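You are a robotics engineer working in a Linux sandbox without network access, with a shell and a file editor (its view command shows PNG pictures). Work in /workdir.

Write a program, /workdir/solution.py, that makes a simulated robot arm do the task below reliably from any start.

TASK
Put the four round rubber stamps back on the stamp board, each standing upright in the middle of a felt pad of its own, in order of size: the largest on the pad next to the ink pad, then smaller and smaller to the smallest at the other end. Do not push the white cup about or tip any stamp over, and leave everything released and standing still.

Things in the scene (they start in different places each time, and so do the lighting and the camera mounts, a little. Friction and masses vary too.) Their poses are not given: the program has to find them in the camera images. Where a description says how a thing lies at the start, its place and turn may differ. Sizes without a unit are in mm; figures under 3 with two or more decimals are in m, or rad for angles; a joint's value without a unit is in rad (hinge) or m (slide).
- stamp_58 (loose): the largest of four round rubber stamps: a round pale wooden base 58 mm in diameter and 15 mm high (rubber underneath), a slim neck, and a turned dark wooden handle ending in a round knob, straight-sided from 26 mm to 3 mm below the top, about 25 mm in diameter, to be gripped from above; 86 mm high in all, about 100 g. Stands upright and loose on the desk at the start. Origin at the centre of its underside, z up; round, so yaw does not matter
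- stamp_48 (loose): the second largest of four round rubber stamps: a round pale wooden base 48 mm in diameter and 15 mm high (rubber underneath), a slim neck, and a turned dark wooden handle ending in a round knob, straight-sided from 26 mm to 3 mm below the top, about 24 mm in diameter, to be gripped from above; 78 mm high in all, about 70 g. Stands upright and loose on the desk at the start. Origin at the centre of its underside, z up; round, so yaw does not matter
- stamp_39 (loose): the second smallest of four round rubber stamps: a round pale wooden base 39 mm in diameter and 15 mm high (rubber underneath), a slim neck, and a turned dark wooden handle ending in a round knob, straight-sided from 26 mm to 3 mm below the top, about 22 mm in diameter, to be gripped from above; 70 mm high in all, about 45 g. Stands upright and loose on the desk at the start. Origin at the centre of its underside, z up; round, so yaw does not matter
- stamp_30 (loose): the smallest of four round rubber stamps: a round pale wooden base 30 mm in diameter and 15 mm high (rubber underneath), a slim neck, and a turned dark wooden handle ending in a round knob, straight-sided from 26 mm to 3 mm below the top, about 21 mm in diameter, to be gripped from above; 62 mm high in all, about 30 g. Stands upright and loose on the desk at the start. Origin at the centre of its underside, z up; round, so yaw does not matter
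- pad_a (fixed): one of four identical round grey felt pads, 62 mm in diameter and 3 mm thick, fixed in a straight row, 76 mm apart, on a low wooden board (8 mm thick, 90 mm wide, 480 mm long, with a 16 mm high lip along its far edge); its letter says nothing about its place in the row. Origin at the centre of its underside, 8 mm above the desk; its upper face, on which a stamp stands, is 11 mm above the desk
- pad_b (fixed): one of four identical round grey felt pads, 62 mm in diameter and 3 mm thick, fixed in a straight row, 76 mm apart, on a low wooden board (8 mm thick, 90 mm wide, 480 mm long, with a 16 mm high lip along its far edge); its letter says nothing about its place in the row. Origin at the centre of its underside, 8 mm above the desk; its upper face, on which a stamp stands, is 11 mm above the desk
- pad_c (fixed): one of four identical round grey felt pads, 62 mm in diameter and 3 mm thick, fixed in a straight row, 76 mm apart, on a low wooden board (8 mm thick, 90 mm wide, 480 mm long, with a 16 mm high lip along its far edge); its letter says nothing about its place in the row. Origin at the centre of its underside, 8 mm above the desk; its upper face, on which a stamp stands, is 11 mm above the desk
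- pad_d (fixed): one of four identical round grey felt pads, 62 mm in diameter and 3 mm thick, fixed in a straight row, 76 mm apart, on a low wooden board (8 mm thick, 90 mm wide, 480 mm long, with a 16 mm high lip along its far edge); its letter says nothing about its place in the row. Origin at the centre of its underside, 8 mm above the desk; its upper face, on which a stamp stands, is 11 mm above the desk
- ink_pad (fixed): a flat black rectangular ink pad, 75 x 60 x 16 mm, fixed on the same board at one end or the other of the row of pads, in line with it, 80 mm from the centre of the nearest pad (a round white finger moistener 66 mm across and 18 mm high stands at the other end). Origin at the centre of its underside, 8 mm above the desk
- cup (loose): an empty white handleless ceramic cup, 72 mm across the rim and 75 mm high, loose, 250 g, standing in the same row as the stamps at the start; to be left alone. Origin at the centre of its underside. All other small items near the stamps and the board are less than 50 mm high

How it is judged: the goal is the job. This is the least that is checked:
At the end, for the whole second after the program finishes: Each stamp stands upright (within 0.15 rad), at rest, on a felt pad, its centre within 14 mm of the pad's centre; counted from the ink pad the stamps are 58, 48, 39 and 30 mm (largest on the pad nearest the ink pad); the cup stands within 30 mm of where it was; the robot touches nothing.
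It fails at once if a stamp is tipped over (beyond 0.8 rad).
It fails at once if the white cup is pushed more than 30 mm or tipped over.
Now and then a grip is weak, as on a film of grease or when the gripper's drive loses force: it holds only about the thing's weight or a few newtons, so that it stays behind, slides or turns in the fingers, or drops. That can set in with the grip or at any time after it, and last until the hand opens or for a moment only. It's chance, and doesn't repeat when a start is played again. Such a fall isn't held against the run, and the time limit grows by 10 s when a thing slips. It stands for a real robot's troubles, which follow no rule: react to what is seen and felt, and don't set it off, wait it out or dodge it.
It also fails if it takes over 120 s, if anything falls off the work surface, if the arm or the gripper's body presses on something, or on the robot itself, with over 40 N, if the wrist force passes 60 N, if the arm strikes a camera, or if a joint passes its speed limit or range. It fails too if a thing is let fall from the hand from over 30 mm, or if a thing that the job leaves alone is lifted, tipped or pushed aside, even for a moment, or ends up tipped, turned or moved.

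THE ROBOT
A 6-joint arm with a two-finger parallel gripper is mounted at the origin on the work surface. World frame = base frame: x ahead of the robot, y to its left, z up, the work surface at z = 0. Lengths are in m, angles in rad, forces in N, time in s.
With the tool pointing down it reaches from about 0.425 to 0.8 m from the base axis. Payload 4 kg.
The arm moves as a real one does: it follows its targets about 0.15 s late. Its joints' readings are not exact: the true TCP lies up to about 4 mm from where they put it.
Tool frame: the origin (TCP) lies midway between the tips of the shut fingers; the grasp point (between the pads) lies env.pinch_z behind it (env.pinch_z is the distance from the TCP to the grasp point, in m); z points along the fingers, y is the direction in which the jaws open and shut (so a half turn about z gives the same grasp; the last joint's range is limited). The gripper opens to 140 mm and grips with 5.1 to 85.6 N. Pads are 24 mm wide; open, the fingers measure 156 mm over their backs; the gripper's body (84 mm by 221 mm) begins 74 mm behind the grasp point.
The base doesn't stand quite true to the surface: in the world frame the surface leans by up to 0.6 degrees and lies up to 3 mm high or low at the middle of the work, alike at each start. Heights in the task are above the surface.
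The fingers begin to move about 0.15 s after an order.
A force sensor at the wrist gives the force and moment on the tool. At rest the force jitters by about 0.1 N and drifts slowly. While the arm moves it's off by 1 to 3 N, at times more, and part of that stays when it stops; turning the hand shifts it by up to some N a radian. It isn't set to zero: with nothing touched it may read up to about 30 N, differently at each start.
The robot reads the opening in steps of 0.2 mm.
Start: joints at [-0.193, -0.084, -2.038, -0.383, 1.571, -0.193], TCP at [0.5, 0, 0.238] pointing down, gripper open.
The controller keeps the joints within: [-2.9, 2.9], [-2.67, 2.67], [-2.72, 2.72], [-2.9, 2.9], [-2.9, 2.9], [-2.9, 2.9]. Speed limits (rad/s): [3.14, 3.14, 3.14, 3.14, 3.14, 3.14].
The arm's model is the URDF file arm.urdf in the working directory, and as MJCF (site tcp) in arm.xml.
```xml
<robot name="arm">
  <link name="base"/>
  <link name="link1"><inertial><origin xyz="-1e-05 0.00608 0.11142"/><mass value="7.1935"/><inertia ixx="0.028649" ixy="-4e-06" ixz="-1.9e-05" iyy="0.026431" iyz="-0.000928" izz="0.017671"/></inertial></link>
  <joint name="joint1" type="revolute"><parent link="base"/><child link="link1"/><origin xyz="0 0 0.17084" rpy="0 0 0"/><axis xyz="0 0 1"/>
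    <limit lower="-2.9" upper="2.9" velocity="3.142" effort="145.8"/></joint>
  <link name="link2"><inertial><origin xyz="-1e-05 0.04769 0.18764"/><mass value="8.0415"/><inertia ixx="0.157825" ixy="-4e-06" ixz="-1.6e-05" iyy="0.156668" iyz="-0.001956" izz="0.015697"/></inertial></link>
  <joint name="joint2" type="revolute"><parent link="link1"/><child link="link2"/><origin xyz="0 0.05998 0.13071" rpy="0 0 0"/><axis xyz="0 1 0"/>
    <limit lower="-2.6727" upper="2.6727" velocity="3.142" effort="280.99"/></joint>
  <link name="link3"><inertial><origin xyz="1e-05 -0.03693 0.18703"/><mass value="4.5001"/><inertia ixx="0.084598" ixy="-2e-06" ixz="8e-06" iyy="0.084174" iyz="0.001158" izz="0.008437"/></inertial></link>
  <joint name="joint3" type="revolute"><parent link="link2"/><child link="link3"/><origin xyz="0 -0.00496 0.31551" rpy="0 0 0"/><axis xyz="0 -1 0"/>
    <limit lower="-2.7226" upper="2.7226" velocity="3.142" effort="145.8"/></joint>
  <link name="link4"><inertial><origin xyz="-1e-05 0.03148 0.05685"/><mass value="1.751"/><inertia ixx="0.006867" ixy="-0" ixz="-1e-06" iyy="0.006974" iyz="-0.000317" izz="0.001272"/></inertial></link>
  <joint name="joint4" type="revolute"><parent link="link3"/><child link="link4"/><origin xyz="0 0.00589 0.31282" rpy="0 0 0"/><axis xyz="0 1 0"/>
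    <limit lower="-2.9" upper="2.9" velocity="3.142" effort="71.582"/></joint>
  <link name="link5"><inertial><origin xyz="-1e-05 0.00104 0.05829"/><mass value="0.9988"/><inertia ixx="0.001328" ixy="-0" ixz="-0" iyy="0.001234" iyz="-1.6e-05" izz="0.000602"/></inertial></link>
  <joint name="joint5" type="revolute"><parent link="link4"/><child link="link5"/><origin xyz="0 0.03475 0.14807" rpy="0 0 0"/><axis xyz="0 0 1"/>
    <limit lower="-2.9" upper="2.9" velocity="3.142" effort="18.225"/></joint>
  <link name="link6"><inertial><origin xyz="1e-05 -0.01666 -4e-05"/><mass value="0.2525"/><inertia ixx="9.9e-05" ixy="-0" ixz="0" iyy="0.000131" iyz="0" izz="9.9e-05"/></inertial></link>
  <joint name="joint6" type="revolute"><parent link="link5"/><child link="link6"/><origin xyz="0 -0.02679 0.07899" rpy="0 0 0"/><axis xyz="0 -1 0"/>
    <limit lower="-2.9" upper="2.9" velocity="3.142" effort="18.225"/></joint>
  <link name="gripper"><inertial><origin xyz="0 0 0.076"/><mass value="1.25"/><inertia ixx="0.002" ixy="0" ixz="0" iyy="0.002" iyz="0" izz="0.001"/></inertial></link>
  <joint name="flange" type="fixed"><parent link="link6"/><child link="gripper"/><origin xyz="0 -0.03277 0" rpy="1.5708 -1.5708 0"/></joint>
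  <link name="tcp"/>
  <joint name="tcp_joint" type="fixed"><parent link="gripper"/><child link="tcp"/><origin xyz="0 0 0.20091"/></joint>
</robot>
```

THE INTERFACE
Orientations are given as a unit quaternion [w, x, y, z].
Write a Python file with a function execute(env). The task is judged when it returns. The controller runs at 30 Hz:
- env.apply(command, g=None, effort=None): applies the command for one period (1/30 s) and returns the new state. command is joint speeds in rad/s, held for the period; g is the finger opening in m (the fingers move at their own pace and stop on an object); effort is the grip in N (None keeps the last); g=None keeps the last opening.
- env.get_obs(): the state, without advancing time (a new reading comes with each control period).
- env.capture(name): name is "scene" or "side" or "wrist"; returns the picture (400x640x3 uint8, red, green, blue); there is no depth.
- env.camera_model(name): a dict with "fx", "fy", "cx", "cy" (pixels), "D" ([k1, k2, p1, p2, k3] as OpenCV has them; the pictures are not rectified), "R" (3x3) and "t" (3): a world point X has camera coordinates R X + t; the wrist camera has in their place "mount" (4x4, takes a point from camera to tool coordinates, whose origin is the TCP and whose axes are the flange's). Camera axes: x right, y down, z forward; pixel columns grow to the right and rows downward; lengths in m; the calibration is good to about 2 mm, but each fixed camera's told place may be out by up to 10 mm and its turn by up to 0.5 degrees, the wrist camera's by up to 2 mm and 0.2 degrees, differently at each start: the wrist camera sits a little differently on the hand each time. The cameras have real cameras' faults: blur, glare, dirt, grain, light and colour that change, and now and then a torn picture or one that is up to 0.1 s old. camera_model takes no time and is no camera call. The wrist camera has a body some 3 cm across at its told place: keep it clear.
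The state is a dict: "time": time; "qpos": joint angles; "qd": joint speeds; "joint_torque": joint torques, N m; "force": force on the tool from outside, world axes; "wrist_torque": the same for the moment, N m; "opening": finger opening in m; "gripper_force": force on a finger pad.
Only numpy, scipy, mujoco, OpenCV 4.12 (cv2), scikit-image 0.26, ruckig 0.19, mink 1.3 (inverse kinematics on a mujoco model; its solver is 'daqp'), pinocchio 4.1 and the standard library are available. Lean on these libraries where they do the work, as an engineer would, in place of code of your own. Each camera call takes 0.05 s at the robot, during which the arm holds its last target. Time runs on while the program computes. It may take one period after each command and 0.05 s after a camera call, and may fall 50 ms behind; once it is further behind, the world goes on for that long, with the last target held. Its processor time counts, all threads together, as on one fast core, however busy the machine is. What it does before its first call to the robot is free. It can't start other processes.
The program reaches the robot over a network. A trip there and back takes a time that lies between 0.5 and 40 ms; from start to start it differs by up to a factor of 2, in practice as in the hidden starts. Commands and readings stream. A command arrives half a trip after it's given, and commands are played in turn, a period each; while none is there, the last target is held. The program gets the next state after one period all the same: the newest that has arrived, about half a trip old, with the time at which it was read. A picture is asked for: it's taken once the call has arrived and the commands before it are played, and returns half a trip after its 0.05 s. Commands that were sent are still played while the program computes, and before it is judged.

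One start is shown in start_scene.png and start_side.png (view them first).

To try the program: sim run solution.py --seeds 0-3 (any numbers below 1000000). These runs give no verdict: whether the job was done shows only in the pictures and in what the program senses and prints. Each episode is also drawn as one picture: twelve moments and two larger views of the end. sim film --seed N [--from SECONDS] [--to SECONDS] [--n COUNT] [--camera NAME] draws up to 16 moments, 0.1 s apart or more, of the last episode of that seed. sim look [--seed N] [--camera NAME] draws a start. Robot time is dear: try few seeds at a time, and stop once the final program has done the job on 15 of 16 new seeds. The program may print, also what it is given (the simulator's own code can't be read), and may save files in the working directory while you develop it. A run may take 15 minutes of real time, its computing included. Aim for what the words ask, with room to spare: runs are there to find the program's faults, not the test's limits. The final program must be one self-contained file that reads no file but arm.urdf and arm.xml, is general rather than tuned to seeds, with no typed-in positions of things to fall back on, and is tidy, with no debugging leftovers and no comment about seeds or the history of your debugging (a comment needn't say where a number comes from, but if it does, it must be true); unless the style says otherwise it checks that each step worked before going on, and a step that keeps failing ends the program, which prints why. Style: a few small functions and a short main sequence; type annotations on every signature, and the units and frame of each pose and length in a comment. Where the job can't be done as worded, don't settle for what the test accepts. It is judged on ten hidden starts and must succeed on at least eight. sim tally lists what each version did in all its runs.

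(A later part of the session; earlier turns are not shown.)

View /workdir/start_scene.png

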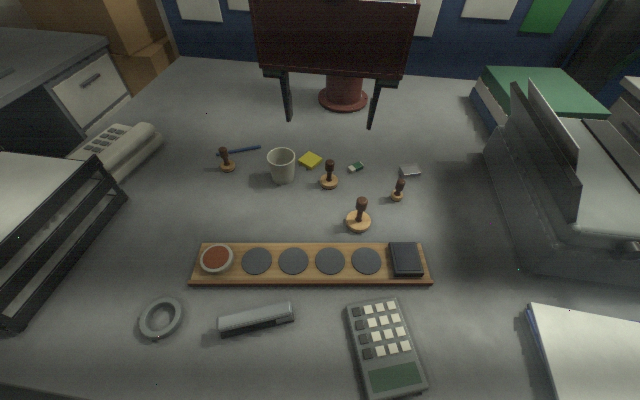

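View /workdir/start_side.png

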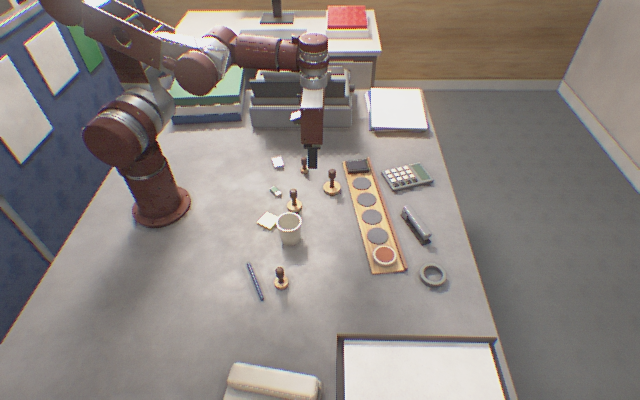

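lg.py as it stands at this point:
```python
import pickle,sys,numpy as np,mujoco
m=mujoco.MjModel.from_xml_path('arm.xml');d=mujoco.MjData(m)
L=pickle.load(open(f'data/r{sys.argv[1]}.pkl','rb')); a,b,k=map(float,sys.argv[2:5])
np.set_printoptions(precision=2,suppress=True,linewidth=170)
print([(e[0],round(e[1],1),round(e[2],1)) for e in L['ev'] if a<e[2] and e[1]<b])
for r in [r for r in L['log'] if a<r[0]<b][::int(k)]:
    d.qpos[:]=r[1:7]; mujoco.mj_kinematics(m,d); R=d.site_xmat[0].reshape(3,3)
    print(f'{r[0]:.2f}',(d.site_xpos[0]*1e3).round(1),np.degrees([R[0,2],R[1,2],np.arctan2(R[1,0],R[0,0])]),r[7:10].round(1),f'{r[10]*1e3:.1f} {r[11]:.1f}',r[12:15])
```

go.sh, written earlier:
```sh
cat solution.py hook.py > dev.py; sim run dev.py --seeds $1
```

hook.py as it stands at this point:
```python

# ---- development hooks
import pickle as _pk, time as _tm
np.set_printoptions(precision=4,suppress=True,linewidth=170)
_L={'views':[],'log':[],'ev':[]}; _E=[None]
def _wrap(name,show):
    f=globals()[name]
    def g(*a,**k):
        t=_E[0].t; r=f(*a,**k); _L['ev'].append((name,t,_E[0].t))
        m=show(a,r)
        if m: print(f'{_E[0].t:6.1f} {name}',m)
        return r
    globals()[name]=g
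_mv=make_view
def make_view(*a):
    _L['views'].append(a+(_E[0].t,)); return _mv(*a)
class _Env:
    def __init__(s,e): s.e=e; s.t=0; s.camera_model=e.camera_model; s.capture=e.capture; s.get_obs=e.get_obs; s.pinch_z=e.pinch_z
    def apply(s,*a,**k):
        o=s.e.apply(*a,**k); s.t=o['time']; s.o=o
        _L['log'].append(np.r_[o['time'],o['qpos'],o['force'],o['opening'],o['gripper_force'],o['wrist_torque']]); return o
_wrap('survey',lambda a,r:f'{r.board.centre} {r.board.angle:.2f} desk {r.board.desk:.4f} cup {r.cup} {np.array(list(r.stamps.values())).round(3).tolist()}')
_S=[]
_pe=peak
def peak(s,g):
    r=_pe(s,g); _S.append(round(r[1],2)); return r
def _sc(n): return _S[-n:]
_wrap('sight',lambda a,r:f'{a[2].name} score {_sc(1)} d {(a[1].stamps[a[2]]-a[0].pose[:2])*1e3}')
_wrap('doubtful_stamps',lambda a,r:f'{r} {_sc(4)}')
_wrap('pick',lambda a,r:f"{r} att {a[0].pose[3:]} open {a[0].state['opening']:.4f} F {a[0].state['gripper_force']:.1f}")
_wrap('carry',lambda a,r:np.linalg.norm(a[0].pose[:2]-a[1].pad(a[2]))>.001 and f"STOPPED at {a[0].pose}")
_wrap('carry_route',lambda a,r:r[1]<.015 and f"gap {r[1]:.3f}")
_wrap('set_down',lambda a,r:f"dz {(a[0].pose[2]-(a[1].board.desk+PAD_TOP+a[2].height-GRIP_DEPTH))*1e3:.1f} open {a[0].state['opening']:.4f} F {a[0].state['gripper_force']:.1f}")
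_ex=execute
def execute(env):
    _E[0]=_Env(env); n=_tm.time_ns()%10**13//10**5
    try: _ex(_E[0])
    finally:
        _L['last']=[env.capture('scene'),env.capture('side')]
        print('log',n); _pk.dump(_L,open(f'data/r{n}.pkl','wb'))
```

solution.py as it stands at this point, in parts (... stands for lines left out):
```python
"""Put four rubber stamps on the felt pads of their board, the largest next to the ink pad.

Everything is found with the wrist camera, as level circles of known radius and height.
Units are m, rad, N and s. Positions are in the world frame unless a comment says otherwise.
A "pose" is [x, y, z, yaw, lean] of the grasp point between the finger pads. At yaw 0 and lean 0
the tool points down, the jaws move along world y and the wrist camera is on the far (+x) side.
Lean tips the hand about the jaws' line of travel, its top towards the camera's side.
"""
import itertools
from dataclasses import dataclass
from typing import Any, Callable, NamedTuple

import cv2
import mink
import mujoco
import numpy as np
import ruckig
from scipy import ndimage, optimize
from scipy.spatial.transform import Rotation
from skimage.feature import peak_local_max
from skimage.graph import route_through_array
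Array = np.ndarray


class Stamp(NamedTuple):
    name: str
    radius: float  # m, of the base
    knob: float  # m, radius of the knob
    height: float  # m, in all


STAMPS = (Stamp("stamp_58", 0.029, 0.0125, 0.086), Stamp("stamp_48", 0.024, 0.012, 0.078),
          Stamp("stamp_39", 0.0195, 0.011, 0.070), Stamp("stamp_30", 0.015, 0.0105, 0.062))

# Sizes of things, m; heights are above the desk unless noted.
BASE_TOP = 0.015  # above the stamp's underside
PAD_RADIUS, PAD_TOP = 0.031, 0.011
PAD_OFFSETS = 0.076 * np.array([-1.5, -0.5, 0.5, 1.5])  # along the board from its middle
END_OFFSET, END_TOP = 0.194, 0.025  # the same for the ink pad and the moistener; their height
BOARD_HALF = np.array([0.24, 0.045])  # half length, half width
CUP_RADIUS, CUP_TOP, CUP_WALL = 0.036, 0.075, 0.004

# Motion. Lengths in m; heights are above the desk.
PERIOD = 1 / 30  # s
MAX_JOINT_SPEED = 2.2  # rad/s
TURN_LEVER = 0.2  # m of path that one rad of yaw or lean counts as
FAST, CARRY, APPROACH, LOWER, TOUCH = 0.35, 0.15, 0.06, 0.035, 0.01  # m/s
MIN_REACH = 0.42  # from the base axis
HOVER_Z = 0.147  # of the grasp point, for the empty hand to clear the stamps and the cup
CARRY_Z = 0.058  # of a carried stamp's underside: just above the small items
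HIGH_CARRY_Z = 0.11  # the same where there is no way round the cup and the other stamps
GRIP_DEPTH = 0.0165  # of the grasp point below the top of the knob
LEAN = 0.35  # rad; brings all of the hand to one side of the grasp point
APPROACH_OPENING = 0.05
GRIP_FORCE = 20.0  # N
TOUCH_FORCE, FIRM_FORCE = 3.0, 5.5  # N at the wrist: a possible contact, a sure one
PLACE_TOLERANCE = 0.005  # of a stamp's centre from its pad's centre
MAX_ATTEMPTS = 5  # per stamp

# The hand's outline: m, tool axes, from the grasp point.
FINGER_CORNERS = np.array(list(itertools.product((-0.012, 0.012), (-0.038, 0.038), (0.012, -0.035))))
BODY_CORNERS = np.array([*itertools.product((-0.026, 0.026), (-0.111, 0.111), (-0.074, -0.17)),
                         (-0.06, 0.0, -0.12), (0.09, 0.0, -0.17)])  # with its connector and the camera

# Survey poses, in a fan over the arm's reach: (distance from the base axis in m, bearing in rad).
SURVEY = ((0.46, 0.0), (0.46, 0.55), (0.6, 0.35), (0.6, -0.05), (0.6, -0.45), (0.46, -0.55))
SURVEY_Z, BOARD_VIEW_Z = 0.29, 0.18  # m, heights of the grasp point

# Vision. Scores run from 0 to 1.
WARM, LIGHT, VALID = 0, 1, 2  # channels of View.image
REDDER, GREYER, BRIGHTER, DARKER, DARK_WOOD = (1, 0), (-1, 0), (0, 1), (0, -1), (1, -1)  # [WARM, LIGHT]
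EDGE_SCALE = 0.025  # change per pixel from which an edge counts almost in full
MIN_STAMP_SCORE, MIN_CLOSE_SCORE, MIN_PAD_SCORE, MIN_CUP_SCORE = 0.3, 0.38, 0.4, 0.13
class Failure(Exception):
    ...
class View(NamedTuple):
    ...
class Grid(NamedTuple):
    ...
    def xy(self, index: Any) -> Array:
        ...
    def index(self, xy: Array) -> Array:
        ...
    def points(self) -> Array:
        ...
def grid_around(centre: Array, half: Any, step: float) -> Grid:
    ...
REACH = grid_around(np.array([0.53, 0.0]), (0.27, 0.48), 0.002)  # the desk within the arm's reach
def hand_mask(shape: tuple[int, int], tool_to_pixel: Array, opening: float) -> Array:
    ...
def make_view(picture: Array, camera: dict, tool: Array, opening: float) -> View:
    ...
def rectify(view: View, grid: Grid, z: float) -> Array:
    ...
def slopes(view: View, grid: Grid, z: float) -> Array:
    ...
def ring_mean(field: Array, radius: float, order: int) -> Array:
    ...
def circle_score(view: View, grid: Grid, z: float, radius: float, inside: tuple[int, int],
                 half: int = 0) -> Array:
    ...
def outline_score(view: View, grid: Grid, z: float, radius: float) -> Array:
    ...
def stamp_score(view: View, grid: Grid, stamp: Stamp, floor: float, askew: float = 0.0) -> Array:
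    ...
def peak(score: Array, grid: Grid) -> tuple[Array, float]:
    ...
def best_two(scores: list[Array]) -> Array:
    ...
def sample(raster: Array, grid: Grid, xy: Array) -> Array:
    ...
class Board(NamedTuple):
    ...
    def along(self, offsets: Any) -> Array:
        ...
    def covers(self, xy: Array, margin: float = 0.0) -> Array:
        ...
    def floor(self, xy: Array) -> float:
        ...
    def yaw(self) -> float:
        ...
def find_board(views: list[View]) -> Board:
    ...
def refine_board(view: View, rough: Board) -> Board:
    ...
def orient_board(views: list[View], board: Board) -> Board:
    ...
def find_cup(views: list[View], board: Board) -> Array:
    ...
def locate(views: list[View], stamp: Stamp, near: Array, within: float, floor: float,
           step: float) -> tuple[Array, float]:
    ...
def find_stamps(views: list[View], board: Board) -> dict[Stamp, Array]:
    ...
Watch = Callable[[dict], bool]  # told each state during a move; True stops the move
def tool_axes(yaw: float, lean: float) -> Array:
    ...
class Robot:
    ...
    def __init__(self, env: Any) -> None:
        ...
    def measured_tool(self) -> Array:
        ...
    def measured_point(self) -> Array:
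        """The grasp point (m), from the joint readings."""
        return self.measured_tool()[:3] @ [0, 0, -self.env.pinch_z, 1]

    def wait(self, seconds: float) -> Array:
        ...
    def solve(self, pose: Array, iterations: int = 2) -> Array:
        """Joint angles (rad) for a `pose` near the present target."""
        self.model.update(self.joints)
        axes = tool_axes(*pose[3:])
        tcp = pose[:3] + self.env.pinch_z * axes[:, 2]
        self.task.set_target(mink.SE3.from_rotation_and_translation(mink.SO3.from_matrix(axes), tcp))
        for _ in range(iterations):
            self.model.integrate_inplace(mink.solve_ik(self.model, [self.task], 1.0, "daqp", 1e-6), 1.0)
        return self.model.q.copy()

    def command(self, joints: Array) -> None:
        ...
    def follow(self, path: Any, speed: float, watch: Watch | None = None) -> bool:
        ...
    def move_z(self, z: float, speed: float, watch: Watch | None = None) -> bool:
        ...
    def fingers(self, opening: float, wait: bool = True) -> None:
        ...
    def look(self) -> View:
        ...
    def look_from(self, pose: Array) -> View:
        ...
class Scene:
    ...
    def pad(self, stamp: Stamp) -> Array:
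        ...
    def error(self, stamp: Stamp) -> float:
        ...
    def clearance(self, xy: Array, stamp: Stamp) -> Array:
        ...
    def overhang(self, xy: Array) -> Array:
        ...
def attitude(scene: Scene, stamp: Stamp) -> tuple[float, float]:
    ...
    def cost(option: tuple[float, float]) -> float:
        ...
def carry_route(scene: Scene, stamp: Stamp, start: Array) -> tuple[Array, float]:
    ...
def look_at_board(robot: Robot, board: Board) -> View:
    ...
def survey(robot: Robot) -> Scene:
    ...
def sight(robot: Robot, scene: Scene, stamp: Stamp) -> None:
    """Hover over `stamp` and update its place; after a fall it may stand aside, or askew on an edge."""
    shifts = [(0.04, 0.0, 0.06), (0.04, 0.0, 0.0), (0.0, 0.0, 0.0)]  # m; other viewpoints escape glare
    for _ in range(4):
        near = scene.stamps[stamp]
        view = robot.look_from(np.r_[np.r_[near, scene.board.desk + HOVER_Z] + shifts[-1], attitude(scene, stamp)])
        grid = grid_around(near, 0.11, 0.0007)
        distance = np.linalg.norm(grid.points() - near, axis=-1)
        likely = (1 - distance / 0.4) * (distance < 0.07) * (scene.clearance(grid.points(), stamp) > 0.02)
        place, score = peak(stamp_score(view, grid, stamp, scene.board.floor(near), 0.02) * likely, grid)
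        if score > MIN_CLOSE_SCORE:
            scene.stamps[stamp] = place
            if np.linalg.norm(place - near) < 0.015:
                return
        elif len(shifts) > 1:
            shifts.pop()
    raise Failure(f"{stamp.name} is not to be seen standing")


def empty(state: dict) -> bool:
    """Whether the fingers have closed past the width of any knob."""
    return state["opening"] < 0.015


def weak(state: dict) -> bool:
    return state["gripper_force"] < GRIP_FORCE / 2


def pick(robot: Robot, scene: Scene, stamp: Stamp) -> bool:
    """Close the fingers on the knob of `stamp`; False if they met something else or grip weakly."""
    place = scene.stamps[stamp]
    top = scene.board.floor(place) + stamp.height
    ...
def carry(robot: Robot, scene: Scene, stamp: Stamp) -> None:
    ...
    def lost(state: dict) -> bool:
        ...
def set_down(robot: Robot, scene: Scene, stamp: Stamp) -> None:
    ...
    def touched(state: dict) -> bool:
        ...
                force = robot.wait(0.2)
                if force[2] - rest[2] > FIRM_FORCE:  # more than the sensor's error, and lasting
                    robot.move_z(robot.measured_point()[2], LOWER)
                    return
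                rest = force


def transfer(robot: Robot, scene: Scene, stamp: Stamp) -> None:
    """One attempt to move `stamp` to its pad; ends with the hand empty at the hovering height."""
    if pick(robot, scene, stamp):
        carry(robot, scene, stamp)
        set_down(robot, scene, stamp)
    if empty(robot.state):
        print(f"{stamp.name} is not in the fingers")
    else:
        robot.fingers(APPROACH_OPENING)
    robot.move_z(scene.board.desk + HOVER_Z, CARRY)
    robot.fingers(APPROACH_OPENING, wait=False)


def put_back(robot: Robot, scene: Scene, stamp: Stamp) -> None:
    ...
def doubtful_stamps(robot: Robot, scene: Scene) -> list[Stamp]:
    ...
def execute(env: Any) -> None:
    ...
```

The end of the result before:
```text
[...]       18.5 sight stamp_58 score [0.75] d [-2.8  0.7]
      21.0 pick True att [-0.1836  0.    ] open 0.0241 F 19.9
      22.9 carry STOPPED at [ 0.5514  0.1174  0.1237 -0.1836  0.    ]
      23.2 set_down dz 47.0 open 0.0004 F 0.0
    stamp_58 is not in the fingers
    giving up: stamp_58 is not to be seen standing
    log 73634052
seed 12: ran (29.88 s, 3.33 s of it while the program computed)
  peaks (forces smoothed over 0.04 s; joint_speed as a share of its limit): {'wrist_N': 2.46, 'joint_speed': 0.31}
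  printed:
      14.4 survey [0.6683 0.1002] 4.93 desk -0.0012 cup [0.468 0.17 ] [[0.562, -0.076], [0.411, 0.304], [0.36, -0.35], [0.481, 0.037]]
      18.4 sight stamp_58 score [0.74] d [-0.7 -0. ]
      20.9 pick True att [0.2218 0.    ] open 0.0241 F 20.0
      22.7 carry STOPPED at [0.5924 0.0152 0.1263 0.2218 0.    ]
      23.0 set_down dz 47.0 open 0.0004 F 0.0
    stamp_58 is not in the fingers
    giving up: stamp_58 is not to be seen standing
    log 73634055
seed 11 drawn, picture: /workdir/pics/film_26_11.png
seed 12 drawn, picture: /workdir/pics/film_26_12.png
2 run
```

```bash
cd /workdir; python - <<'E'
import pickle,cv2,numpy as np
o=[]
for f in ('73634052','73634055'):
    L=pickle.load(open(f'data/r{f}.pkl','rb')); o.append(np.hstack([L['views'][-4][0],L['views'][-1][0],L['last'][1]]))
cv2.imwrite('m.png',np.vstack(o)[...,::-1])
E
python lg.py 73634052 21.7 23.1 1; sim film --seed 11 --from 22.0 --to 23.5 --n 16 --camera wrist
```

View /workdir/m.png

View /workdir/pics/part_4_11.png

```text
[('carry', 21.0, 22.9), ('set_down', 22.9, 23.2)]
21.73 [453.9 151.3 104. ] [  0.08   0.03 -10.51] [-6.7  3.4 -5.2] 24.1 19.9 [-0.01  0.08  0.05]
21.77 [453.9 151.3 106.5] [  0.09   0.03 -10.52] [-6.7  3.8 -5.5] 24.1 19.9 [-0.03  0.06  0.07]
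21.80 [453.9 151.3 108.4] [  0.1    0.04 -10.51] [-6.6  3.2 -5.2] 24.1 19.9 [-0.02  0.05  0.05]
21.83 [453.9 151.3 109.8] [  0.1    0.04 -10.51] [-6.9  3.4 -5.3] 24.1 19.9 [-0.03  0.04  0.05]
21.87 [453.9 151.3 110.7] [  0.08   0.03 -10.51] [-6.6  3.9 -5.2] 24.1 19.9 [-0.03  0.05  0.05]
21.90 [453.8 151.2 111.2] [  0.06   0.02 -10.52] [-6.4  4.  -5.7] 24.1 19.9 [-0.02  0.05  0.05]
21.93 [453.7 151.1 111.4] [  0.01   0.01 -10.52] [-6.3  3.9 -5.9] 24.1 19.9 [-0.03  0.06  0.05]
21.97 [453.6 151.2 111.4] [ -0.03   0.01 -10.52] [-6.7  4.1 -6. ] 24.1 19.9 [-0.    0.08  0.04]
22.00 [453.6 151.1 111.3] [ -0.07   0.01 -10.52] [-7.3  4.6 -6. ] 24.1 19.9 [0.05 0.09 0.05]
22.03 [454.  150.6 111.5] [ -0.08   0.01 -10.5 ] [-7.3  4.4 -6.6] 24.1 19.9 [-0.    0.15  0.04]
22.07 [455.1 150.  111.9] [ -0.04   0.02 -10.47] [-6.9  4.3 -6.2] 24.1 19.9 [0.02 0.12 0.04]
22.10 [456.4 149.  112.2] [  0.     0.02 -10.47] [-7.2  4.  -5.8] 24.1 19.9 [0.05 0.09 0.06]
22.13 [458.1 147.7 112.4] [  0.03   0.02 -10.47] [-7.5  3.9 -5.5] 24.1 19.9 [0.03 0.11 0.04]
22.17 [460.  146.  112.4] [  0.02   0.02 -10.47] [-7.3  4.2 -5.2] 24.1 19.9 [0.01 0.11 0.05]
22.20 [462.2 144.1 112.3] [  0.01   0.01 -10.47] [-7.3  4.1 -4.7] 24.1 19.9 [0.01 0.12 0.06]
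22.23 [464.8 141.8 112.3] [  0.01   0.   -10.48] [-7.   3.7 -5. ] 25.6 0.0 [0.01 0.12 0.05]
22.27 [468.1 139.4 112.5] [  0.04   0.   -10.49] [-7.1  4.  -5.4] 29.5 0.0 [-0.03  0.12  0.04]
22.30 [471.8 136.9 112.7] [  0.07  -0.   -10.51] [-6.9  4.2 -5.8] 31.9 0.0 [-0.02  0.08  0.06]
22.33 [475.7 134.3 112.7] [  0.07  -0.01 -10.53] [-6.9  3.9 -4.9] 33.0 0.0 [-0.05  0.08  0.05]
22.37 [479.8 131.9 112.7] [  0.06  -0.02 -10.56] [-7.2  3.1 -5.8] 33.4 0.0 [-0.06  0.08  0.05]
22.40 [484.  129.8 112.6] [  0.05  -0.02 -10.58] [-6.3  3.1 -5.6] 33.6 0.0 [-0.06  0.09  0.05]
22.43 [488.5 128.1 112.5] [  0.04  -0.02 -10.6 ] [-5.8  3.3 -5.6] 32.3 0.0 [-0.08  0.07  0.05]
22.47 [493.1 126.7 112.4] [  0.03  -0.02 -10.61] [-6.6  3.1 -5.9] 27.8 0.0 [-0.06  0.08  0.05]
22.50 [497.9 125.7 112.4] [  0.02  -0.03 -10.62] [-5.5  3.4 -5.4] 21.9 0.0 [-0.04  0.07  0.06]
22.53 [502.7 124.9 112.3] [  0.02  -0.02 -10.62] [-6.4  3.2 -5.6] 15.2 0.0 [-0.05  0.05  0.04]
22.57 [507.6 124.3 112.2] [  0.01  -0.02 -10.61] [-6.1  3.6 -4.9] 8.2 0.0 [-0.02  0.06  0.05]
22.60 [512.5 123.9 112.2] [  0.    -0.02 -10.61] [-6.8  3.8 -5.1] 4.1 0.0 [-0.04  0.05  0.05]
22.63 [517.4 123.5 112.1] [ -0.01  -0.02 -10.6 ] [-6.6  3.2 -5.2] 2.0 0.0 [-0.01  0.06  0.05]
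22.67 [522.3 123.1 112. ] [ -0.02  -0.02 -10.59] [-7.1  3.2 -5.6] 1.1 0.0 [0.   0.04 0.05]
22.70 [527.2 122.6 111.9] [ -0.02  -0.01 -10.58] [-6.2  3.1 -5.7] 0.4 0.0 [-0.01  0.04  0.05]
22.73 [531.9 121.8 111.8] [ -0.03  -0.01 -10.57] [-6.5  3.7 -6.1] 0.4 0.0 [0.01 0.03 0.05]
22.77 [536.4 120.9 111.8] [ -0.03  -0.02 -10.58] [-6.2  3.3 -5.4] 0.4 0.0 [-0.    0.    0.05]
22.80 [540.4 119.9 111.7] [ -0.03  -0.02 -10.6 ] [-5.5  3.7 -4.4] 0.4 0.0 [-0.02 -0.03  0.05]
22.83 [543.8 118.9 111.6] [ -0.03  -0.03 -10.61] [-4.7  3.6 -4.6] 0.4 0.0 [-0.03 -0.03  0.05]
22.87 [546.4 118.  111.5] [ -0.03  -0.03 -10.63] [-5.   3.2 -4.6] 0.4 0.0 [-0.05 -0.05  0.05]
22.90 [548.1 117.5 111.4] [ -0.05  -0.03 -10.63] [-5.6  2.8 -5.2] 0.4 0.0 [-0.04 -0.03  0.03]
22.93 [549.2 117.2 111.4] [ -0.06  -0.03 -10.62] [-5.6  3.4 -4.5] 0.4 0.0 [-0.05  0.    0.05]
22.97 [549.9 117.1 111.4] [ -0.07  -0.02 -10.6 ] [-5.8  4.  -4.6] 0.4 0.0 [-0.02  0.04  0.04]
23.00 [550.3 117.1 111.5] [ -0.06  -0.02 -10.58] [-6.6  3.8 -4.7] 0.4 0.0 [-0.01  0.05  0.05]
23.03 [550.6 117.2 111.7] [ -0.05  -0.02 -10.56] [-6.5  3.6 -4.6] 0.4 0.0 [-0.01  0.04  0.04]
23.07 [550.8 117.2 111.8] [ -0.03  -0.02 -10.55] [-6.7  3.7 -4.6] 0.4 0.0 [-0.01  0.06  0.05]
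picture: /workdir/pics/part_4_11.png
```

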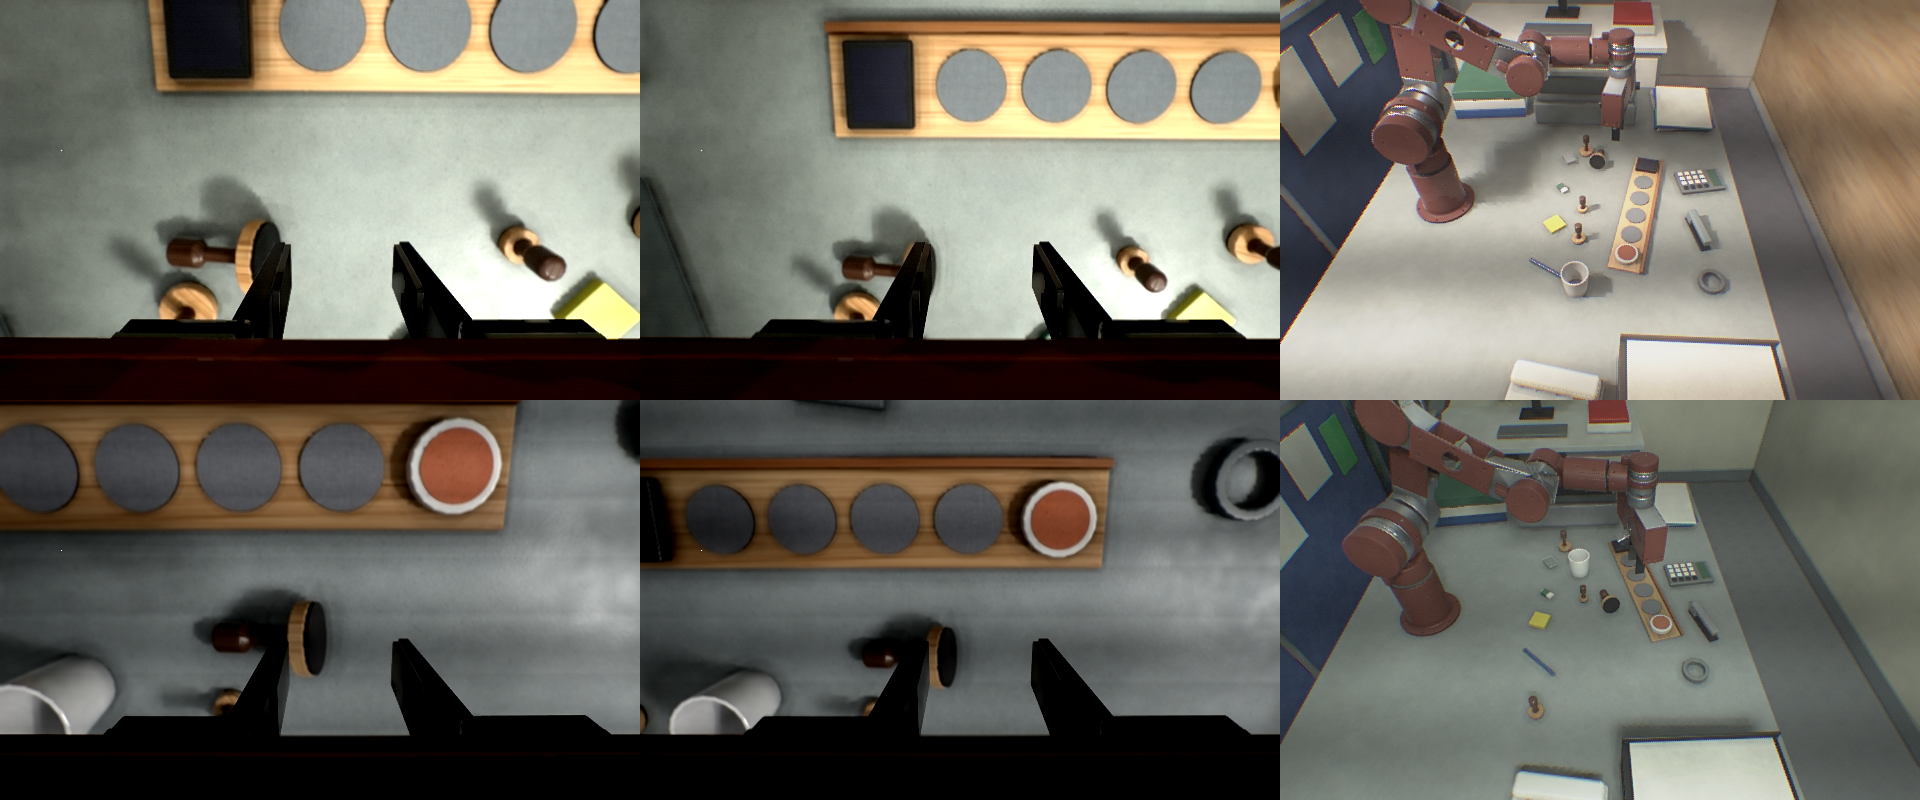

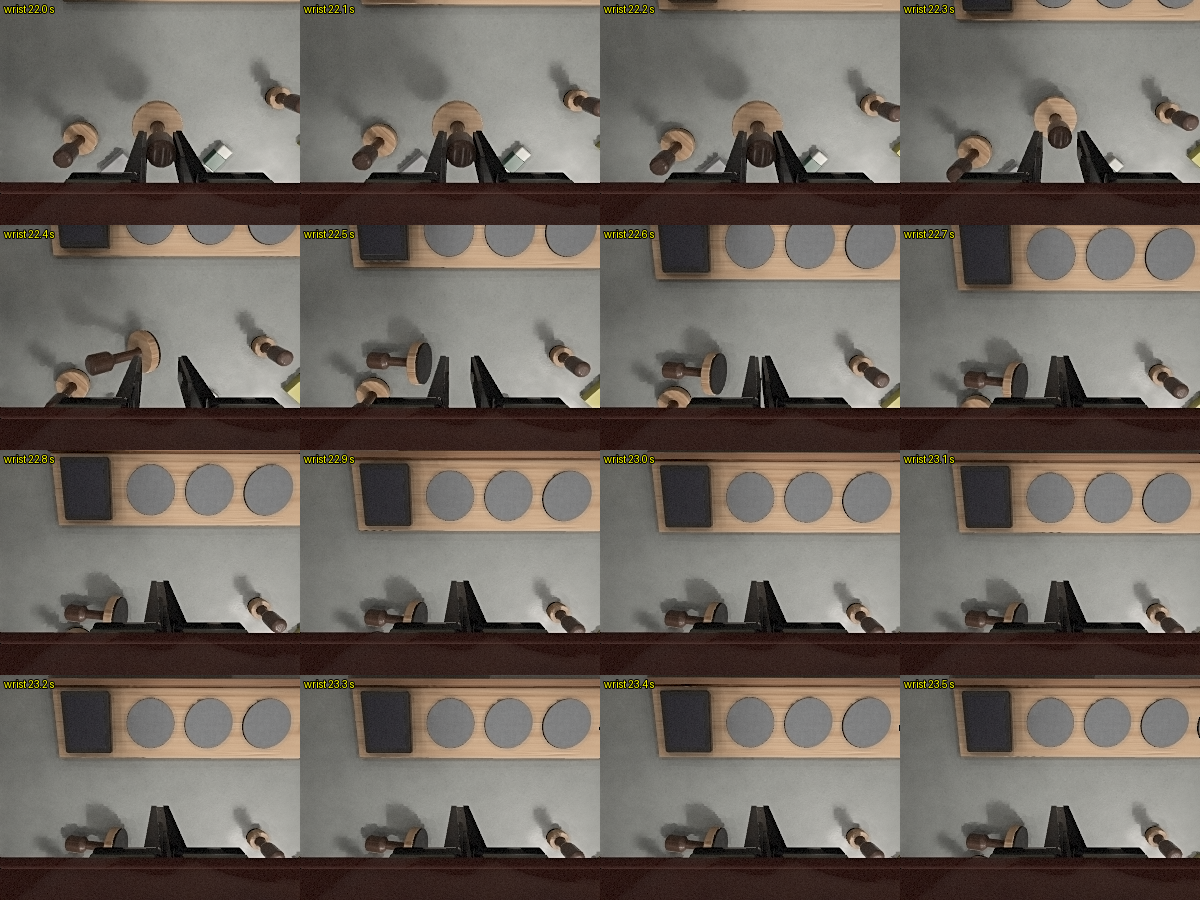

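```bash
cd /workdir; cat > drop.py <<'E'

def execute(env):
    cv2.setNumThreads(1); robot=Robot(env); scene=survey(robot); robot.fingers(APPROACH_OPENING,wait=False)
    for st in STAMPS:
        try:
            sight(robot,scene,st)
            for h in (.016,.024,.032,.042):
                if robot.state['time']>112: return
                p=scene.stamps[st]
                if not pick(robot,scene,st): print('nopick')
                robot.move_z(robot.pose[2]+h,CARRY); robot.wait(.1); robot.fingers(APPROACH_OPENING); robot.move_z(HOVER_Z,FAST)
                sight(robot,scene,st); print(st.name,h,'upright, moved',((scene.stamps[st]-p)*1e3).round(1))
        except Failure: print(st.name,h,'TIPPED')
E
cat solution.py drop.py > dev3.py; sim run dev3.py --seeds 11-12
```

```text
seed 11: ran (114.32 s, 6.24 s of it while the program computed)
  peaks (forces smoothed over 0.04 s; joint_speed as a share of its limit): {'wrist_N': 2.5, 'joint_speed': 0.54}
  printed:
    stamp_58 0.016 upright, moved [0.  2.8]
    stamp_58 0.024 upright, moved [0.  2.8]
    stamp_58 0.032 upright, moved [-0.7  2.1]
    stamp_58 0.042 TIPPED
    stamp_48 0.016 upright, moved [3.5 0. ]
    stamp_48 0.024 upright, moved [2.1 0. ]
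    stamp_48 0.032 upright, moved [2.8 0.7]
    stamp_48 0.042 TIPPED
    stamp_39 0.016 upright, moved [0.7 4.9]
    stamp_39 0.024 upright, moved [-3.5  0.7]
    stamp_39 0.032 upright, moved [-0.7  9.1]
    stamp_39 0.042 TIPPED
    stamp_30 0.016 upright, moved [ 0.  -2.1]
    stamp_30 0.024 upright, moved [0.  8.4]
seed 12: ran (115.12 s, 5.85 s of it while the program computed)
  peaks (forces smoothed over 0.04 s; joint_speed as a share of its limit): {'wrist_N': 2.56, 'joint_speed': 0.6}
  printed:
    stamp_58 0.016 upright, moved [-0.7  2.8]
    stamp_58 0.024 upright, moved [-2.1  1.4]
    stamp_58 0.032 upright, moved [-0.7 -0. ]
    stamp_58 0.042 TIPPED
    stamp_48 0.016 upright, moved [-0.7 -0.7]
    stamp_48 0.024 upright, moved [-5.6  0. ]
    stamp_48 0.032 upright, moved [-0.7  0. ]
    stamp_48 0.042 TIPPED
    stamp_39 0.016 upright, moved [-4.2  0.7]
    stamp_39 0.024 upright, moved [-8.4  0.7]
    stamp_39 0.032 upright, moved [-5.6  0. ]
    stamp_39 0.042 TIPPED
    stamp_30 0.016 upright, moved [-2.1  3.5]
    stamp_30 0.024 upright, moved [-2.8  7. ]
seed 11 drawn, picture: /workdir/pics/film_28_11.png
seed 12 drawn, picture: /workdir/pics/film_28_12.png
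2 run
```

```bash
cd /workdir; python - <<'E'
s=open('solution.py').read()
def rep(a,b):
    global s
    assert a in s,a
    s=s.replace(a,b)
def between(a,b,new):
    global s
    i=s.index(a); j=s.index(b,i); s=s[:i]+new+s[j:]
rep("of the grasp point between the finger pads. At yaw 0 and lean 0\nthe tool","of the grip point, midway up the finger pads. At yaw 0 and lean 0\nthe tool")
s=s.replace("grasp point","grip point")
rep('''    height: float  # m, in all
''','''    height: float  # m, in all

    @property
    def grip(self) -> float:
        """Height (m) of the grip point above the stamp's underside."""
        return max(self.height - GRIP_DEPTH, LOWEST_TIP) + GRIP_POINT
''')
rep("HOVER_Z = 0.147","GRIP_POINT = 0.025  # behind the TCP\nHOVER_Z = 0.16")
rep("CARRY_Z = 0.058","CARRY_Z = 0.056")
rep("GRIP_DEPTH = 0.0165  # of the grip point below the top of the knob\n",
"GRIP_DEPTH = 0.048  # of the fingertips below the knob's top: a stamp that slides out has little left to fall\nLOWEST_TIP = 0.026  # of the fingertips, to stay above the stamp's base\n")
rep("PLACE_TOLERANCE = 0.005","MAX_SLIDE = 0.015  # of a stamp in the fingers, before it is put down and gripped anew\nPLACE_TOLERANCE = 0.005")
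rep("0.35, 0.15, 0.06, 0.035","0.35, 0.15, 0.075, 0.035")
rep("(-0.038, 0.038), (0.012, -0.035)","(-0.04, 0.04), (0.025, -0.025)")
rep("(-0.074, -0.17)","(-0.06, -0.16)"); rep("(-0.06, 0.0, -0.12), (0.09, 0.0, -0.17)","(-0.06, 0.0, -0.11), (0.09, 0.0, -0.155)")
rep("0.29, 0.18  #","0.305, 0.195  #")
s=s.replace("self.env.pinch_z","GRIP_POINT")
between("def pick(","def transfer(",'''def has_slid(robot: Robot, stamp: Stamp) -> bool:
    """Whether the wrist camera shows the base of the held stamp clearly lower than it was gripped."""
    view = robot.look()
    point = robot.measured_point()
    grid = grid_around(point[:2], stamp.radius + 0.006, 0.0007)
    centred = np.linalg.norm(grid.points() - point[:2], axis=-1) < 0.002
    slides = np.arange(-0.005, CARRY_Z, 0.005)
    fits = np.array([outline_score(view, grid, point[2] - stamp.grip - slide + BASE_TOP, stamp.radius)[centred].max()
                     for slide in slides])
    return fits[slides > MAX_SLIDE].max() > fits[slides <= MAX_SLIDE].max() + 0.08


def pick(robot: Robot, scene: Scene, stamp: Stamp) -> bool:
    """Close the fingers on the knob of `stamp`; False if they met something else or grip weakly."""
    place = scene.stamps[stamp]
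    floor = scene.board.floor(place)
    robot.follow(np.r_[place, floor + stamp.height + GRIP_POINT + 0.015, robot.pose[3:]], CARRY)
    rest = robot.wait(0.2)
    if not robot.move_z(floor + stamp.grip, APPROACH, lambda state: state["force"][2] - rest[2] > FIRM_FORCE):
        return False
    robot.wait(0.1)
    robot.fingers(0.0)
    return abs(robot.state["opening"] - 2 * stamp.knob) < 0.005 and not weak(robot.state)


def carry(robot: Robot, scene: Scene, stamp: Stamp) -> None:
    """Lift the held stamp and bring it over its pad. Stops short if the stamp slides or is lost."""
    route, gap = carry_route(scene, stamp, robot.pose[:2])
    z = scene.board.desk + (CARRY_Z if gap > 0.01 else HIGH_CARRY_Z) + stamp.grip
    if not robot.move_z(z, CARRY, weak):
        return
    for alarm in (weak, empty):  # if the grip weakens on the way, stop and see whether it still holds
        if has_slid(robot, stamp) or empty(robot.state):
            return
        route = route[np.linalg.norm(route - robot.pose[:2], axis=1).argmin():]
        path = np.c_[route, np.tile(robot.pose[2:], (len(route), 1))]
        if robot.pose[4] == 0:  # turn to the yaw that saw the pads; a leaning hand would be out of reach then
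            path[:, 3] += np.linspace(0, 1, len(route)) ** 2 * (scene.board.yaw() - robot.pose[3])
        arrived = robot.follow(path, CARRY, alarm)
        scene.stamps[stamp] = robot.pose[:2]
        if arrived:
            return


def set_down(robot: Robot, scene: Scene, stamp: Stamp) -> None:
    """Lower the held stamp until it is felt to stand, or must be standing; it may have slid down."""
    standing = scene.board.floor(robot.pose[:2]) + stamp.grip
    rest = robot.wait(0.3)

    def touched(state: dict) -> bool:
        return state["force"][2] - rest[2] > TOUCH_FORCE or empty(state)

    for z, speed in ((standing + 0.006, LOWER), (standing - 0.007, TOUCH)):
        while robot.pose[2] > z + 0.0005 and not empty(robot.state):
            if not robot.move_z(z, speed, touched):
                force = robot.wait(0.2)
                if force[2] - rest[2] > FIRM_FORCE:  # more than the sensor's error, and lasting
                    robot.move_z(robot.measured_point()[2], LOWER)
                    return
                rest = force


''')
rep('''def weak(state: dict) -> bool:
    return state["gripper_force"] < GRIP_FORCE / 2''','''def weak(state: dict) -> bool:
    """Whether the grip has lost its force, or the stamp."""
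    return state["gripper_force"] < GRIP_FORCE / 2 or empty(state)''')
rep("grid_around(near, 0.11, 0.0007)","grid_around(near, 0.12, 0.0007)")
rep("(distance < 0.07)","(distance < 0.085)")
rep("(1 - distance / 0.4)","(1 - distance / 0.5)")
open('solution.py','w').write(s)
h=open('hook.py').read()
h=h.replace("a[2].height-GRIP_DEPTH","a[2].grip")
h=h.replace("_ex=execute","""_O=[]
_os=outline_score
def outline_score(v,g,z,r):
    o=_os(v,g,z,r); c=np.array(o.shape)//2; _O.append(o[c[0]-2:c[0]+3,c[1]-2:c[1]+3].max()); return o
_wrap('has_slid',lambda a,r:f"{r} {(np.array(_O[-13:])*100).astype(int)}")
_ex=execute""")
open('hook.py','w').write(h)
E
sh go.sh 10-15
```

```text
seed 10: ran (75.99 s, 4.6 s of it while the program computed)
  peaks (forces smoothed over 0.04 s; joint_speed as a share of its limit): {'wrist_N': 19.92, 'joint_speed': 0.51}
  printed:
      14.2 survey [ 0.6353 -0.0207] -1.86 desk -0.0039 cup [ 0.46 -0.26] [[0.551, 0.178], [0.474, 0.254], [0.497, -0.103], [0.49, 0.067]]
      18.9 sight stamp_58 score [0.78] d [0.7 0. ]
      21.6 pick True att [-1.0472  0.    ] open 0.0234 F 19.8
      23.0 has_slid False [33 36 37 38 40 42 38 24 14 12 11 10  7]
      28.3 set_down dz -7.0 open 0.0234 F 19.2
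      30.7 sight stamp_58 score [0.72] d [1.4 0.7]
    stamp_58 stands 1.6 mm from the centre of its pad
      33.1 sight stamp_48 score [0.71] d [1.4 1.4]
      35.9 pick True att [-1.5708  0.35  ] open 0.0224 F 20.0
      37.3 has_slid False [14 33 34 48 49 18 11 11  0  0  0  0  0]
      42.9 set_down dz 0.1 open 0.0226 F 20.0
      46.5 sight stamp_48 score [0.7] d [-0.7 -1.4]
    stamp_48 stands 1.6 mm from the centre of its pad
      48.3 sight stamp_39 score [0.73] d [-2.1 -0. ]
      51.1 pick True att [-0.2883  0.    ] open 0.0206 F 19.9
      52.5 has_slid False [15 22 28 29 29 18  4  4  5  6  7  8  5]
      56.9 set_down dz 0.1 open 0.0206 F 20.0
      59.3 sight stamp_39 score [0.72] d [ 1.4 -0. ]
    stamp_39 stands 1.4 mm from the centre of its pad
      61.1 sight stamp_30 score [0.73] d [0.  1.4]
      63.8 pick True att [-0.2883  0.    ] open 0.0202 F 20.0
      65.2 has_slid False [ 7 14 22 22 19  4  6  6  6  6  6  3 10]
      70.4 set_down dz 0.1 open 0.0202 F 19.9
      72.9 sight stamp_30 score [0.71] d [0. 0.]
    stamp_30 stands 0.0 mm from the centre of its pad
      74.5 doubtful_stamps [] [0.64, 0.63, 0.72, 0.56]
    all four stamps stand on their pads
    log 77732719
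seed 11: ran (82.74 s, 5.21 s of it while the program computed)
  peaks (forces smoothed over 0.04 s; joint_speed as a share of its limit): {'wrist_N': 17.47, 'joint_speed': 0.48}
  printed:
      14.3 survey [ 0.6168 -0.0049] 4.53 desk -0.0036 cup [ 0.442 -0.302] [[0.457, 0.15], [0.438, 0.263], [0.438, -0.139], [0.445, -0.022]]
      19.0 sight stamp_58 score [0.75] d [-2.8  2.1]
      21.7 pick True att [-0.1856  0.    ] open 0.0234 F 20.0
      23.2 has_slid False [23 34 36 36 37 41 39 29 18 13 13 14 14]
      28.0 set_down dz -7.0 open 0.0234 F 15.2
      30.4 sight stamp_58 score [0.63] d [ 0.7 -1.4]
    stamp_58 stands 1.6 mm from the centre of its pad
      32.9 sight stamp_48 score [0.59] d [-2.1  3.5]
      35.6 pick True att [-1.5708  0.35  ] open 0.0226 F 11.2
      35.8 carry STOPPED at [ 0.4363  0.2667  0.0519 -1.5708  0.35  ]
      37.0 set_down dz -18.0 open 0.0228 F 4.0
      39.5 sight stamp_48 score [0.6] d [-1.4  0. ]
      42.3 pick True att [-1.5708  0.35  ] open 0.0226 F 20.0
      43.7 has_slid False [21 25 44 47 27 11  4  2  0  0  0  0  0]
      49.4 set_down dz -0.3 open 0.0224 F 20.0
      53.0 sight stamp_48 score [0.73] d [ 0.  -2.1]
    stamp_48 stands 2.1 mm from the centre of its pad
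      55.1 sight stamp_39 score [0.72] d [1.4 0.7]
      57.8 pick True att [-0.1856  0.    ] open 0.0206 F 20.0
      59.2 has_slid False [15 23 26 27 30 11  3  4  6  7  7  6  7]
      64.1 set_down dz -0.6 open 0.0206 F 20.0
      66.5 sight stamp_39 score [0.71] d [ 0. -0.]
    stamp_39 stands 0.0 mm from the centre of its pad
      68.3 sight stamp_30 score [0.68] d [-0.7  0.7]
      71.1 pick True att [-0.1856  0.    ] open 0.0202 F 19.9
      72.5 has_slid False [11 14 16 17 11  0  2  5  5  4  1  3  7]
      77.2 set_down dz -0.3 open 0.0202 F 19.9
      79.6 sight stamp_30 score [0.66] d [0. 0.]
    stamp_30 stands 0.0 mm from the centre of its pad
      81.2 doubtful_stamps [] [0.66, 0.62, 0.68, 0.68]
    all four stamps stand on their pads
    log 77732632
seed 12: ran (81.3 s, 4.99 s of it while the program computed)
  peaks (forces smoothed over 0.04 s; joint_speed as a share of its limit): {'wrist_N': 17.13, 'joint_speed': 0.55}
  printed:
      14.4 survey [0.6683 0.1002] 4.93 desk -0.0012 cup [0.468 0.17 ] [[0.562, -0.076], [0.412, 0.304], [0.359, -0.35], [0.481, 0.037]]
      19.1 sight stamp_58 score [0.74] d [-0.7 -0. ]
      21.8 pick True att [0.2218 0.    ] open 0.0234 F 20.0
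      23.1 has_slid False [34 36 37 38 38 36 26 15 12 12 14 13  8]
      28.8 set_down dz 0.1 open 0.0234 F 20.0
      31.0 sight stamp_58 score [0.64] d [0. 0.]
    stamp_58 stands 0.0 mm from the centre of its pad
      33.5 sight stamp_48 score [0.72] d [-1.4  0.7]
      36.2 pick True att [-1.309  0.   ] open 0.0224 F 20.0
      37.6 has_slid False [26 33 31 31 35 37 34 22 13  9  8  6  6]
      44.4 set_down dz 0.0 open 0.0224 F 20.0
      46.8 sight stamp_48 score [0.64] d [1.4 0. ]
    stamp_48 stands 1.4 mm from the centre of its pad
      50.0 sight stamp_39 score [0.67] d [-1.4  1.4]
      52.8 pick True att [1.5708 0.35  ] open 0.0208 F 20.0
      54.2 has_slid False [13 18 39 49 52 19 12  1  0  0  0  0  0]
      61.3 set_down dz -1.0 open 0.0208 F 19.9
      64.9 sight stamp_39 score [0.68] d [2.1 0. ]
    stamp_39 stands 2.1 mm from the centre of its pad
      66.7 sight stamp_30 score [0.65] d [0.  0.7]
      69.4 pick True att [0.2218 0.    ] open 0.0202 F 20.0
      70.8 has_slid False [12 16 19 19 20  6  2  2  1  0  0  0  0]
      75.8 set_down dz -0.1 open 0.0202 F 20.0
      78.2 sight stamp_30 score [0.68] d [0.7 0. ]
    stamp_30 stands 0.7 mm from the centre of its pad
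      79.8 doubtful_stamps [] [0.55, 0.56, 0.73, 0.6]
    all four stamps stand on their pads
    log 77732631
seed 13: ran (79.77 s, 5.53 s of it while the program computed)
  peaks (forces smoothed over 0.04 s; joint_speed as a share of its limit): {'wrist_N': 13.13, 'joint_speed': 0.5}
  printed:
      14.6 survey [0.6702 0.0792] 4.81 desk -0.0025 cup [ 0.494 -0.036] [[0.521, -0.316], [0.441, 0.114], [0.41, 0.233], [0.581, -0.063]]
      20.7 sight stamp_58 score [0.68] d [1.4 2.1]
      23.4 pick True att [1.5708 0.35  ] open 0.0234 F 20.0
      24.8 has_slid False [35 41 46 48 46 22 10  4  1  0  0  0  0]
      32.6 set_down dz -0.7 open 0.0234 F 20.0
      36.1 sight stamp_58 score [0.67] d [ 0.  -0.7]
    stamp_58 stands 0.7 mm from the centre of its pad
      38.0 sight stamp_48 score [0.72] d [-2.8 -0.7]
      40.7 pick True att [0.099 0.   ] open 0.0226 F 20.0
      42.1 has_slid False [26 28 29 29 31 18  5  3  6  8  3  0  0]
      47.2 set_down dz -0.3 open 0.0226 F 20.0
      49.5 sight stamp_48 score [0.68] d [ 0.  -0.7]
    stamp_48 stands 0.7 mm from the centre of its pad
      51.7 sight stamp_39 score [0.74] d [-1.4  0.7]
      54.5 pick True att [0.7854 0.    ] open 0.0206 F 20.0
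      55.9 has_slid False [18 24 25 26 27 20  4  3  3  2  3  2  0]
      61.9 set_down dz -0.5 open 0.0206 F 19.9
      64.3 sight stamp_39 score [0.69] d [ 0.7 -0.7]
    stamp_39 stands 1.0 mm from the centre of its pad
      66.0 sight stamp_30 score [0.69] d [0.  0.7]
      68.7 pick True att [0.099 0.   ] open 0.0202 F 19.9
      70.1 has_slid False [10 13 15 16 10  0  0  3  4  5  5  6 10]
      74.2 set_down dz -0.3 open 0.0202 F 19.9
      76.6 sight stamp_30 score [0.68] d [ 0.  -0.7]
    stamp_30 stands 0.7 mm from the centre of its pad
      78.3 doubtful_stamps [] [0.54, 0.61, 0.71, 0.62]
    all four stamps stand on their pads
    log 77732631
seed 14: ran (86.55 s, 4.44 s of it while the program computed)
  peaks (forces smoothed over 0.04 s; joint_speed as a share of its limit): {'wrist_N': 13.44, 'joint_speed': 0.51}
  printed:
      14.2 survey [0.6564 0.0235] -1.42 desk -0.0027 cup [ 0.548 -0.242] [[0.479, 0.298], [0.454, -0.076], [0.39, -0.169], [0.414, 0.176]]
      19.1 sight stamp_58 score [0.69] d [-0.7  2.1]
      21.7 pick True att [-1.5708  0.35  ] open 0.0234 F 20.0
      22.1 carry STOPPED at [ 0.4781  0.2997  0.0712 -1.5708  0.35  ]
      24.1 set_down dz -18.0 open 0.0237 F 4.2
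      26.4 sight stamp_58 score [0.68] d [-0.7  0. ]
      29.0 pick True att [-1.5708  0.35  ] open 0.0234 F 20.0
      30.4 has_slid False [29 41 44 44 41 11  4  1  0  0  0  0  0]
      35.9 set_down dz -7.0 open 0.0234 F 20.0
      39.6 sight stamp_58 score [0.66] d [ 0.7 -1.4]
    stamp_58 stands 1.6 mm from the centre of its pad
      41.7 sight stamp_48 score [0.69] d [-0.7  0.7]
      44.4 pick True att [0.1545 0.    ] open 0.0224 F 20.0
      45.8 has_slid False [24 28 29 32 32 23  7  4  4  6  6  2  0]
      51.0 set_down dz -0.2 open 0.0224 F 20.0
      53.4 sight stamp_48 score [0.64] d [0.7 0. ]
    stamp_48 stands 0.7 mm from the centre of its pad
      55.9 sight stamp_39 score [0.7] d [-0.   2.1]
      58.8 pick True att [1.0472 0.    ] open 0.0206 F 20.0
      60.2 has_slid False [13 23 23 25 29 17  3  3  4  4  4  4  4]
      66.2 set_down dz -0.6 open 0.0206 F 20.0
      68.6 sight stamp_39 score [0.67] d [ 0.7 -0. ]
    stamp_39 stands 0.7 mm from the centre of its pad
      70.8 sight stamp_30 score [0.66] d [-2.1 -0.7]
      73.5 pick True att [0.1545 0.    ] open 0.0202 F 20.0
      74.9 has_slid False [ 4 14 15 15 15  1  1  1  0  0  0  1  9]
      81.0 set_down dz -0.2 open 0.0202 F 19.9
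      83.4 sight stamp_30 score [0.68] d [0. 0.]
    stamp_30 stands 0.0 mm from the centre of its pad
      85.0 doubtful_stamps [] [0.6, 0.57, 0.65, 0.57]
    all four stamps stand on their pads
    log 78951463
seed 15: ran (84.69 s, 4.41 s of it while the program computed)
  peaks (forces smoothed over 0.04 s; joint_speed as a share of its limit): {'wrist_N': 14.67, 'joint_speed': 0.52}
  printed:
      14.3 survey [0.6375 0.1268] 1.35 desk -0.0025 cup [ 0.298 -0.264] [[0.434, 0.085], [0.52, 0.234], [0.459, -0.253], [0.409, 0.215]]
      18.3 sight stamp_58 score [0.69] d [-0. -0.]
      20.9 pick True att [-0.2172  0.    ] open 0.0234 F 20.0
      22.3 has_slid False [31 34 34 35 37 35 22 13 10  8  8  8  9]
      27.1 set_down dz 0.2 open 0.0234 F 20.0
      29.3 sight stamp_58 score [0.59] d [0.  0.7]
    stamp_58 stands 0.7 mm from the centre of its pad
      31.3 sight stamp_48 score [0.67] d [1.4 0. ]
      33.9 pick True att [-0.2172  0.    ] open 0.0224 F 20.0
      34.3 carry STOPPED at [ 0.5214  0.234   0.0594 -0.2172  0.    ]
      36.1 set_down dz -18.0 open 0.0228 F 1.2
      38.6 sight stamp_48 score [0.67] d [0.  1.4]
      41.3 pick True att [-0.2172  0.    ] open 0.0224 F 20.0
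      42.7 has_slid False [24 27 29 30 28 12  3  2  1  2  2  0  0]
      47.4 set_down dz -0.0 open 0.0224 F 20.0
      49.8 sight stamp_48 score [0.62] d [0. 0.]
    stamp_48 stands 0.0 mm from the centre of its pad
      52.7 sight stamp_39 score [0.75] d [-2.1 -2.1]
      55.5 pick True att [1.5708 0.35  ] open 0.0206 F 19.9
      56.9 has_slid False [ 8 14 22 43 45 14  4  0  0  0  0  0  0]
      64.0 set_down dz -1.0 open 0.0206 F 20.0
      67.9 sight stamp_39 score [0.67] d [2.1 2.1]
    stamp_39 stands 3.0 mm from the centre of its pad
      69.8 sight stamp_30 score [0.67] d [2.1 0. ]
      72.6 pick True att [-0.2172  0.    ] open 0.0202 F 20.0
      74.0 has_slid False [10 12 13 13  8  0  0  0  0  0  0  6  8]
      79.2 set_down dz -0.5 open 0.0202 F 19.9
      81.6 sight stamp_30 score [0.64] d [0. 0.]
    stamp_30 stands 0.0 mm from the centre of its pad
      83.2 doubtful_stamps [] [0.51, 0.52, 0.72, 0.62]
    all four stamps stand on their pads
    log 79057273
seed 10 drawn, picture: /workdir/pics/film_34_10.png
seed 11 drawn, picture: /workdir/pics/film_34_11.png
seed 12 drawn, picture: /workdir/pics/film_34_12.png
seed 13 drawn, picture: /workdir/pics/film_34_13.png
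seed 14 drawn, picture: /workdir/pics/film_34_14.png
seed 15 drawn, picture: /workdir/pics/film_34_15.png
6 run
```

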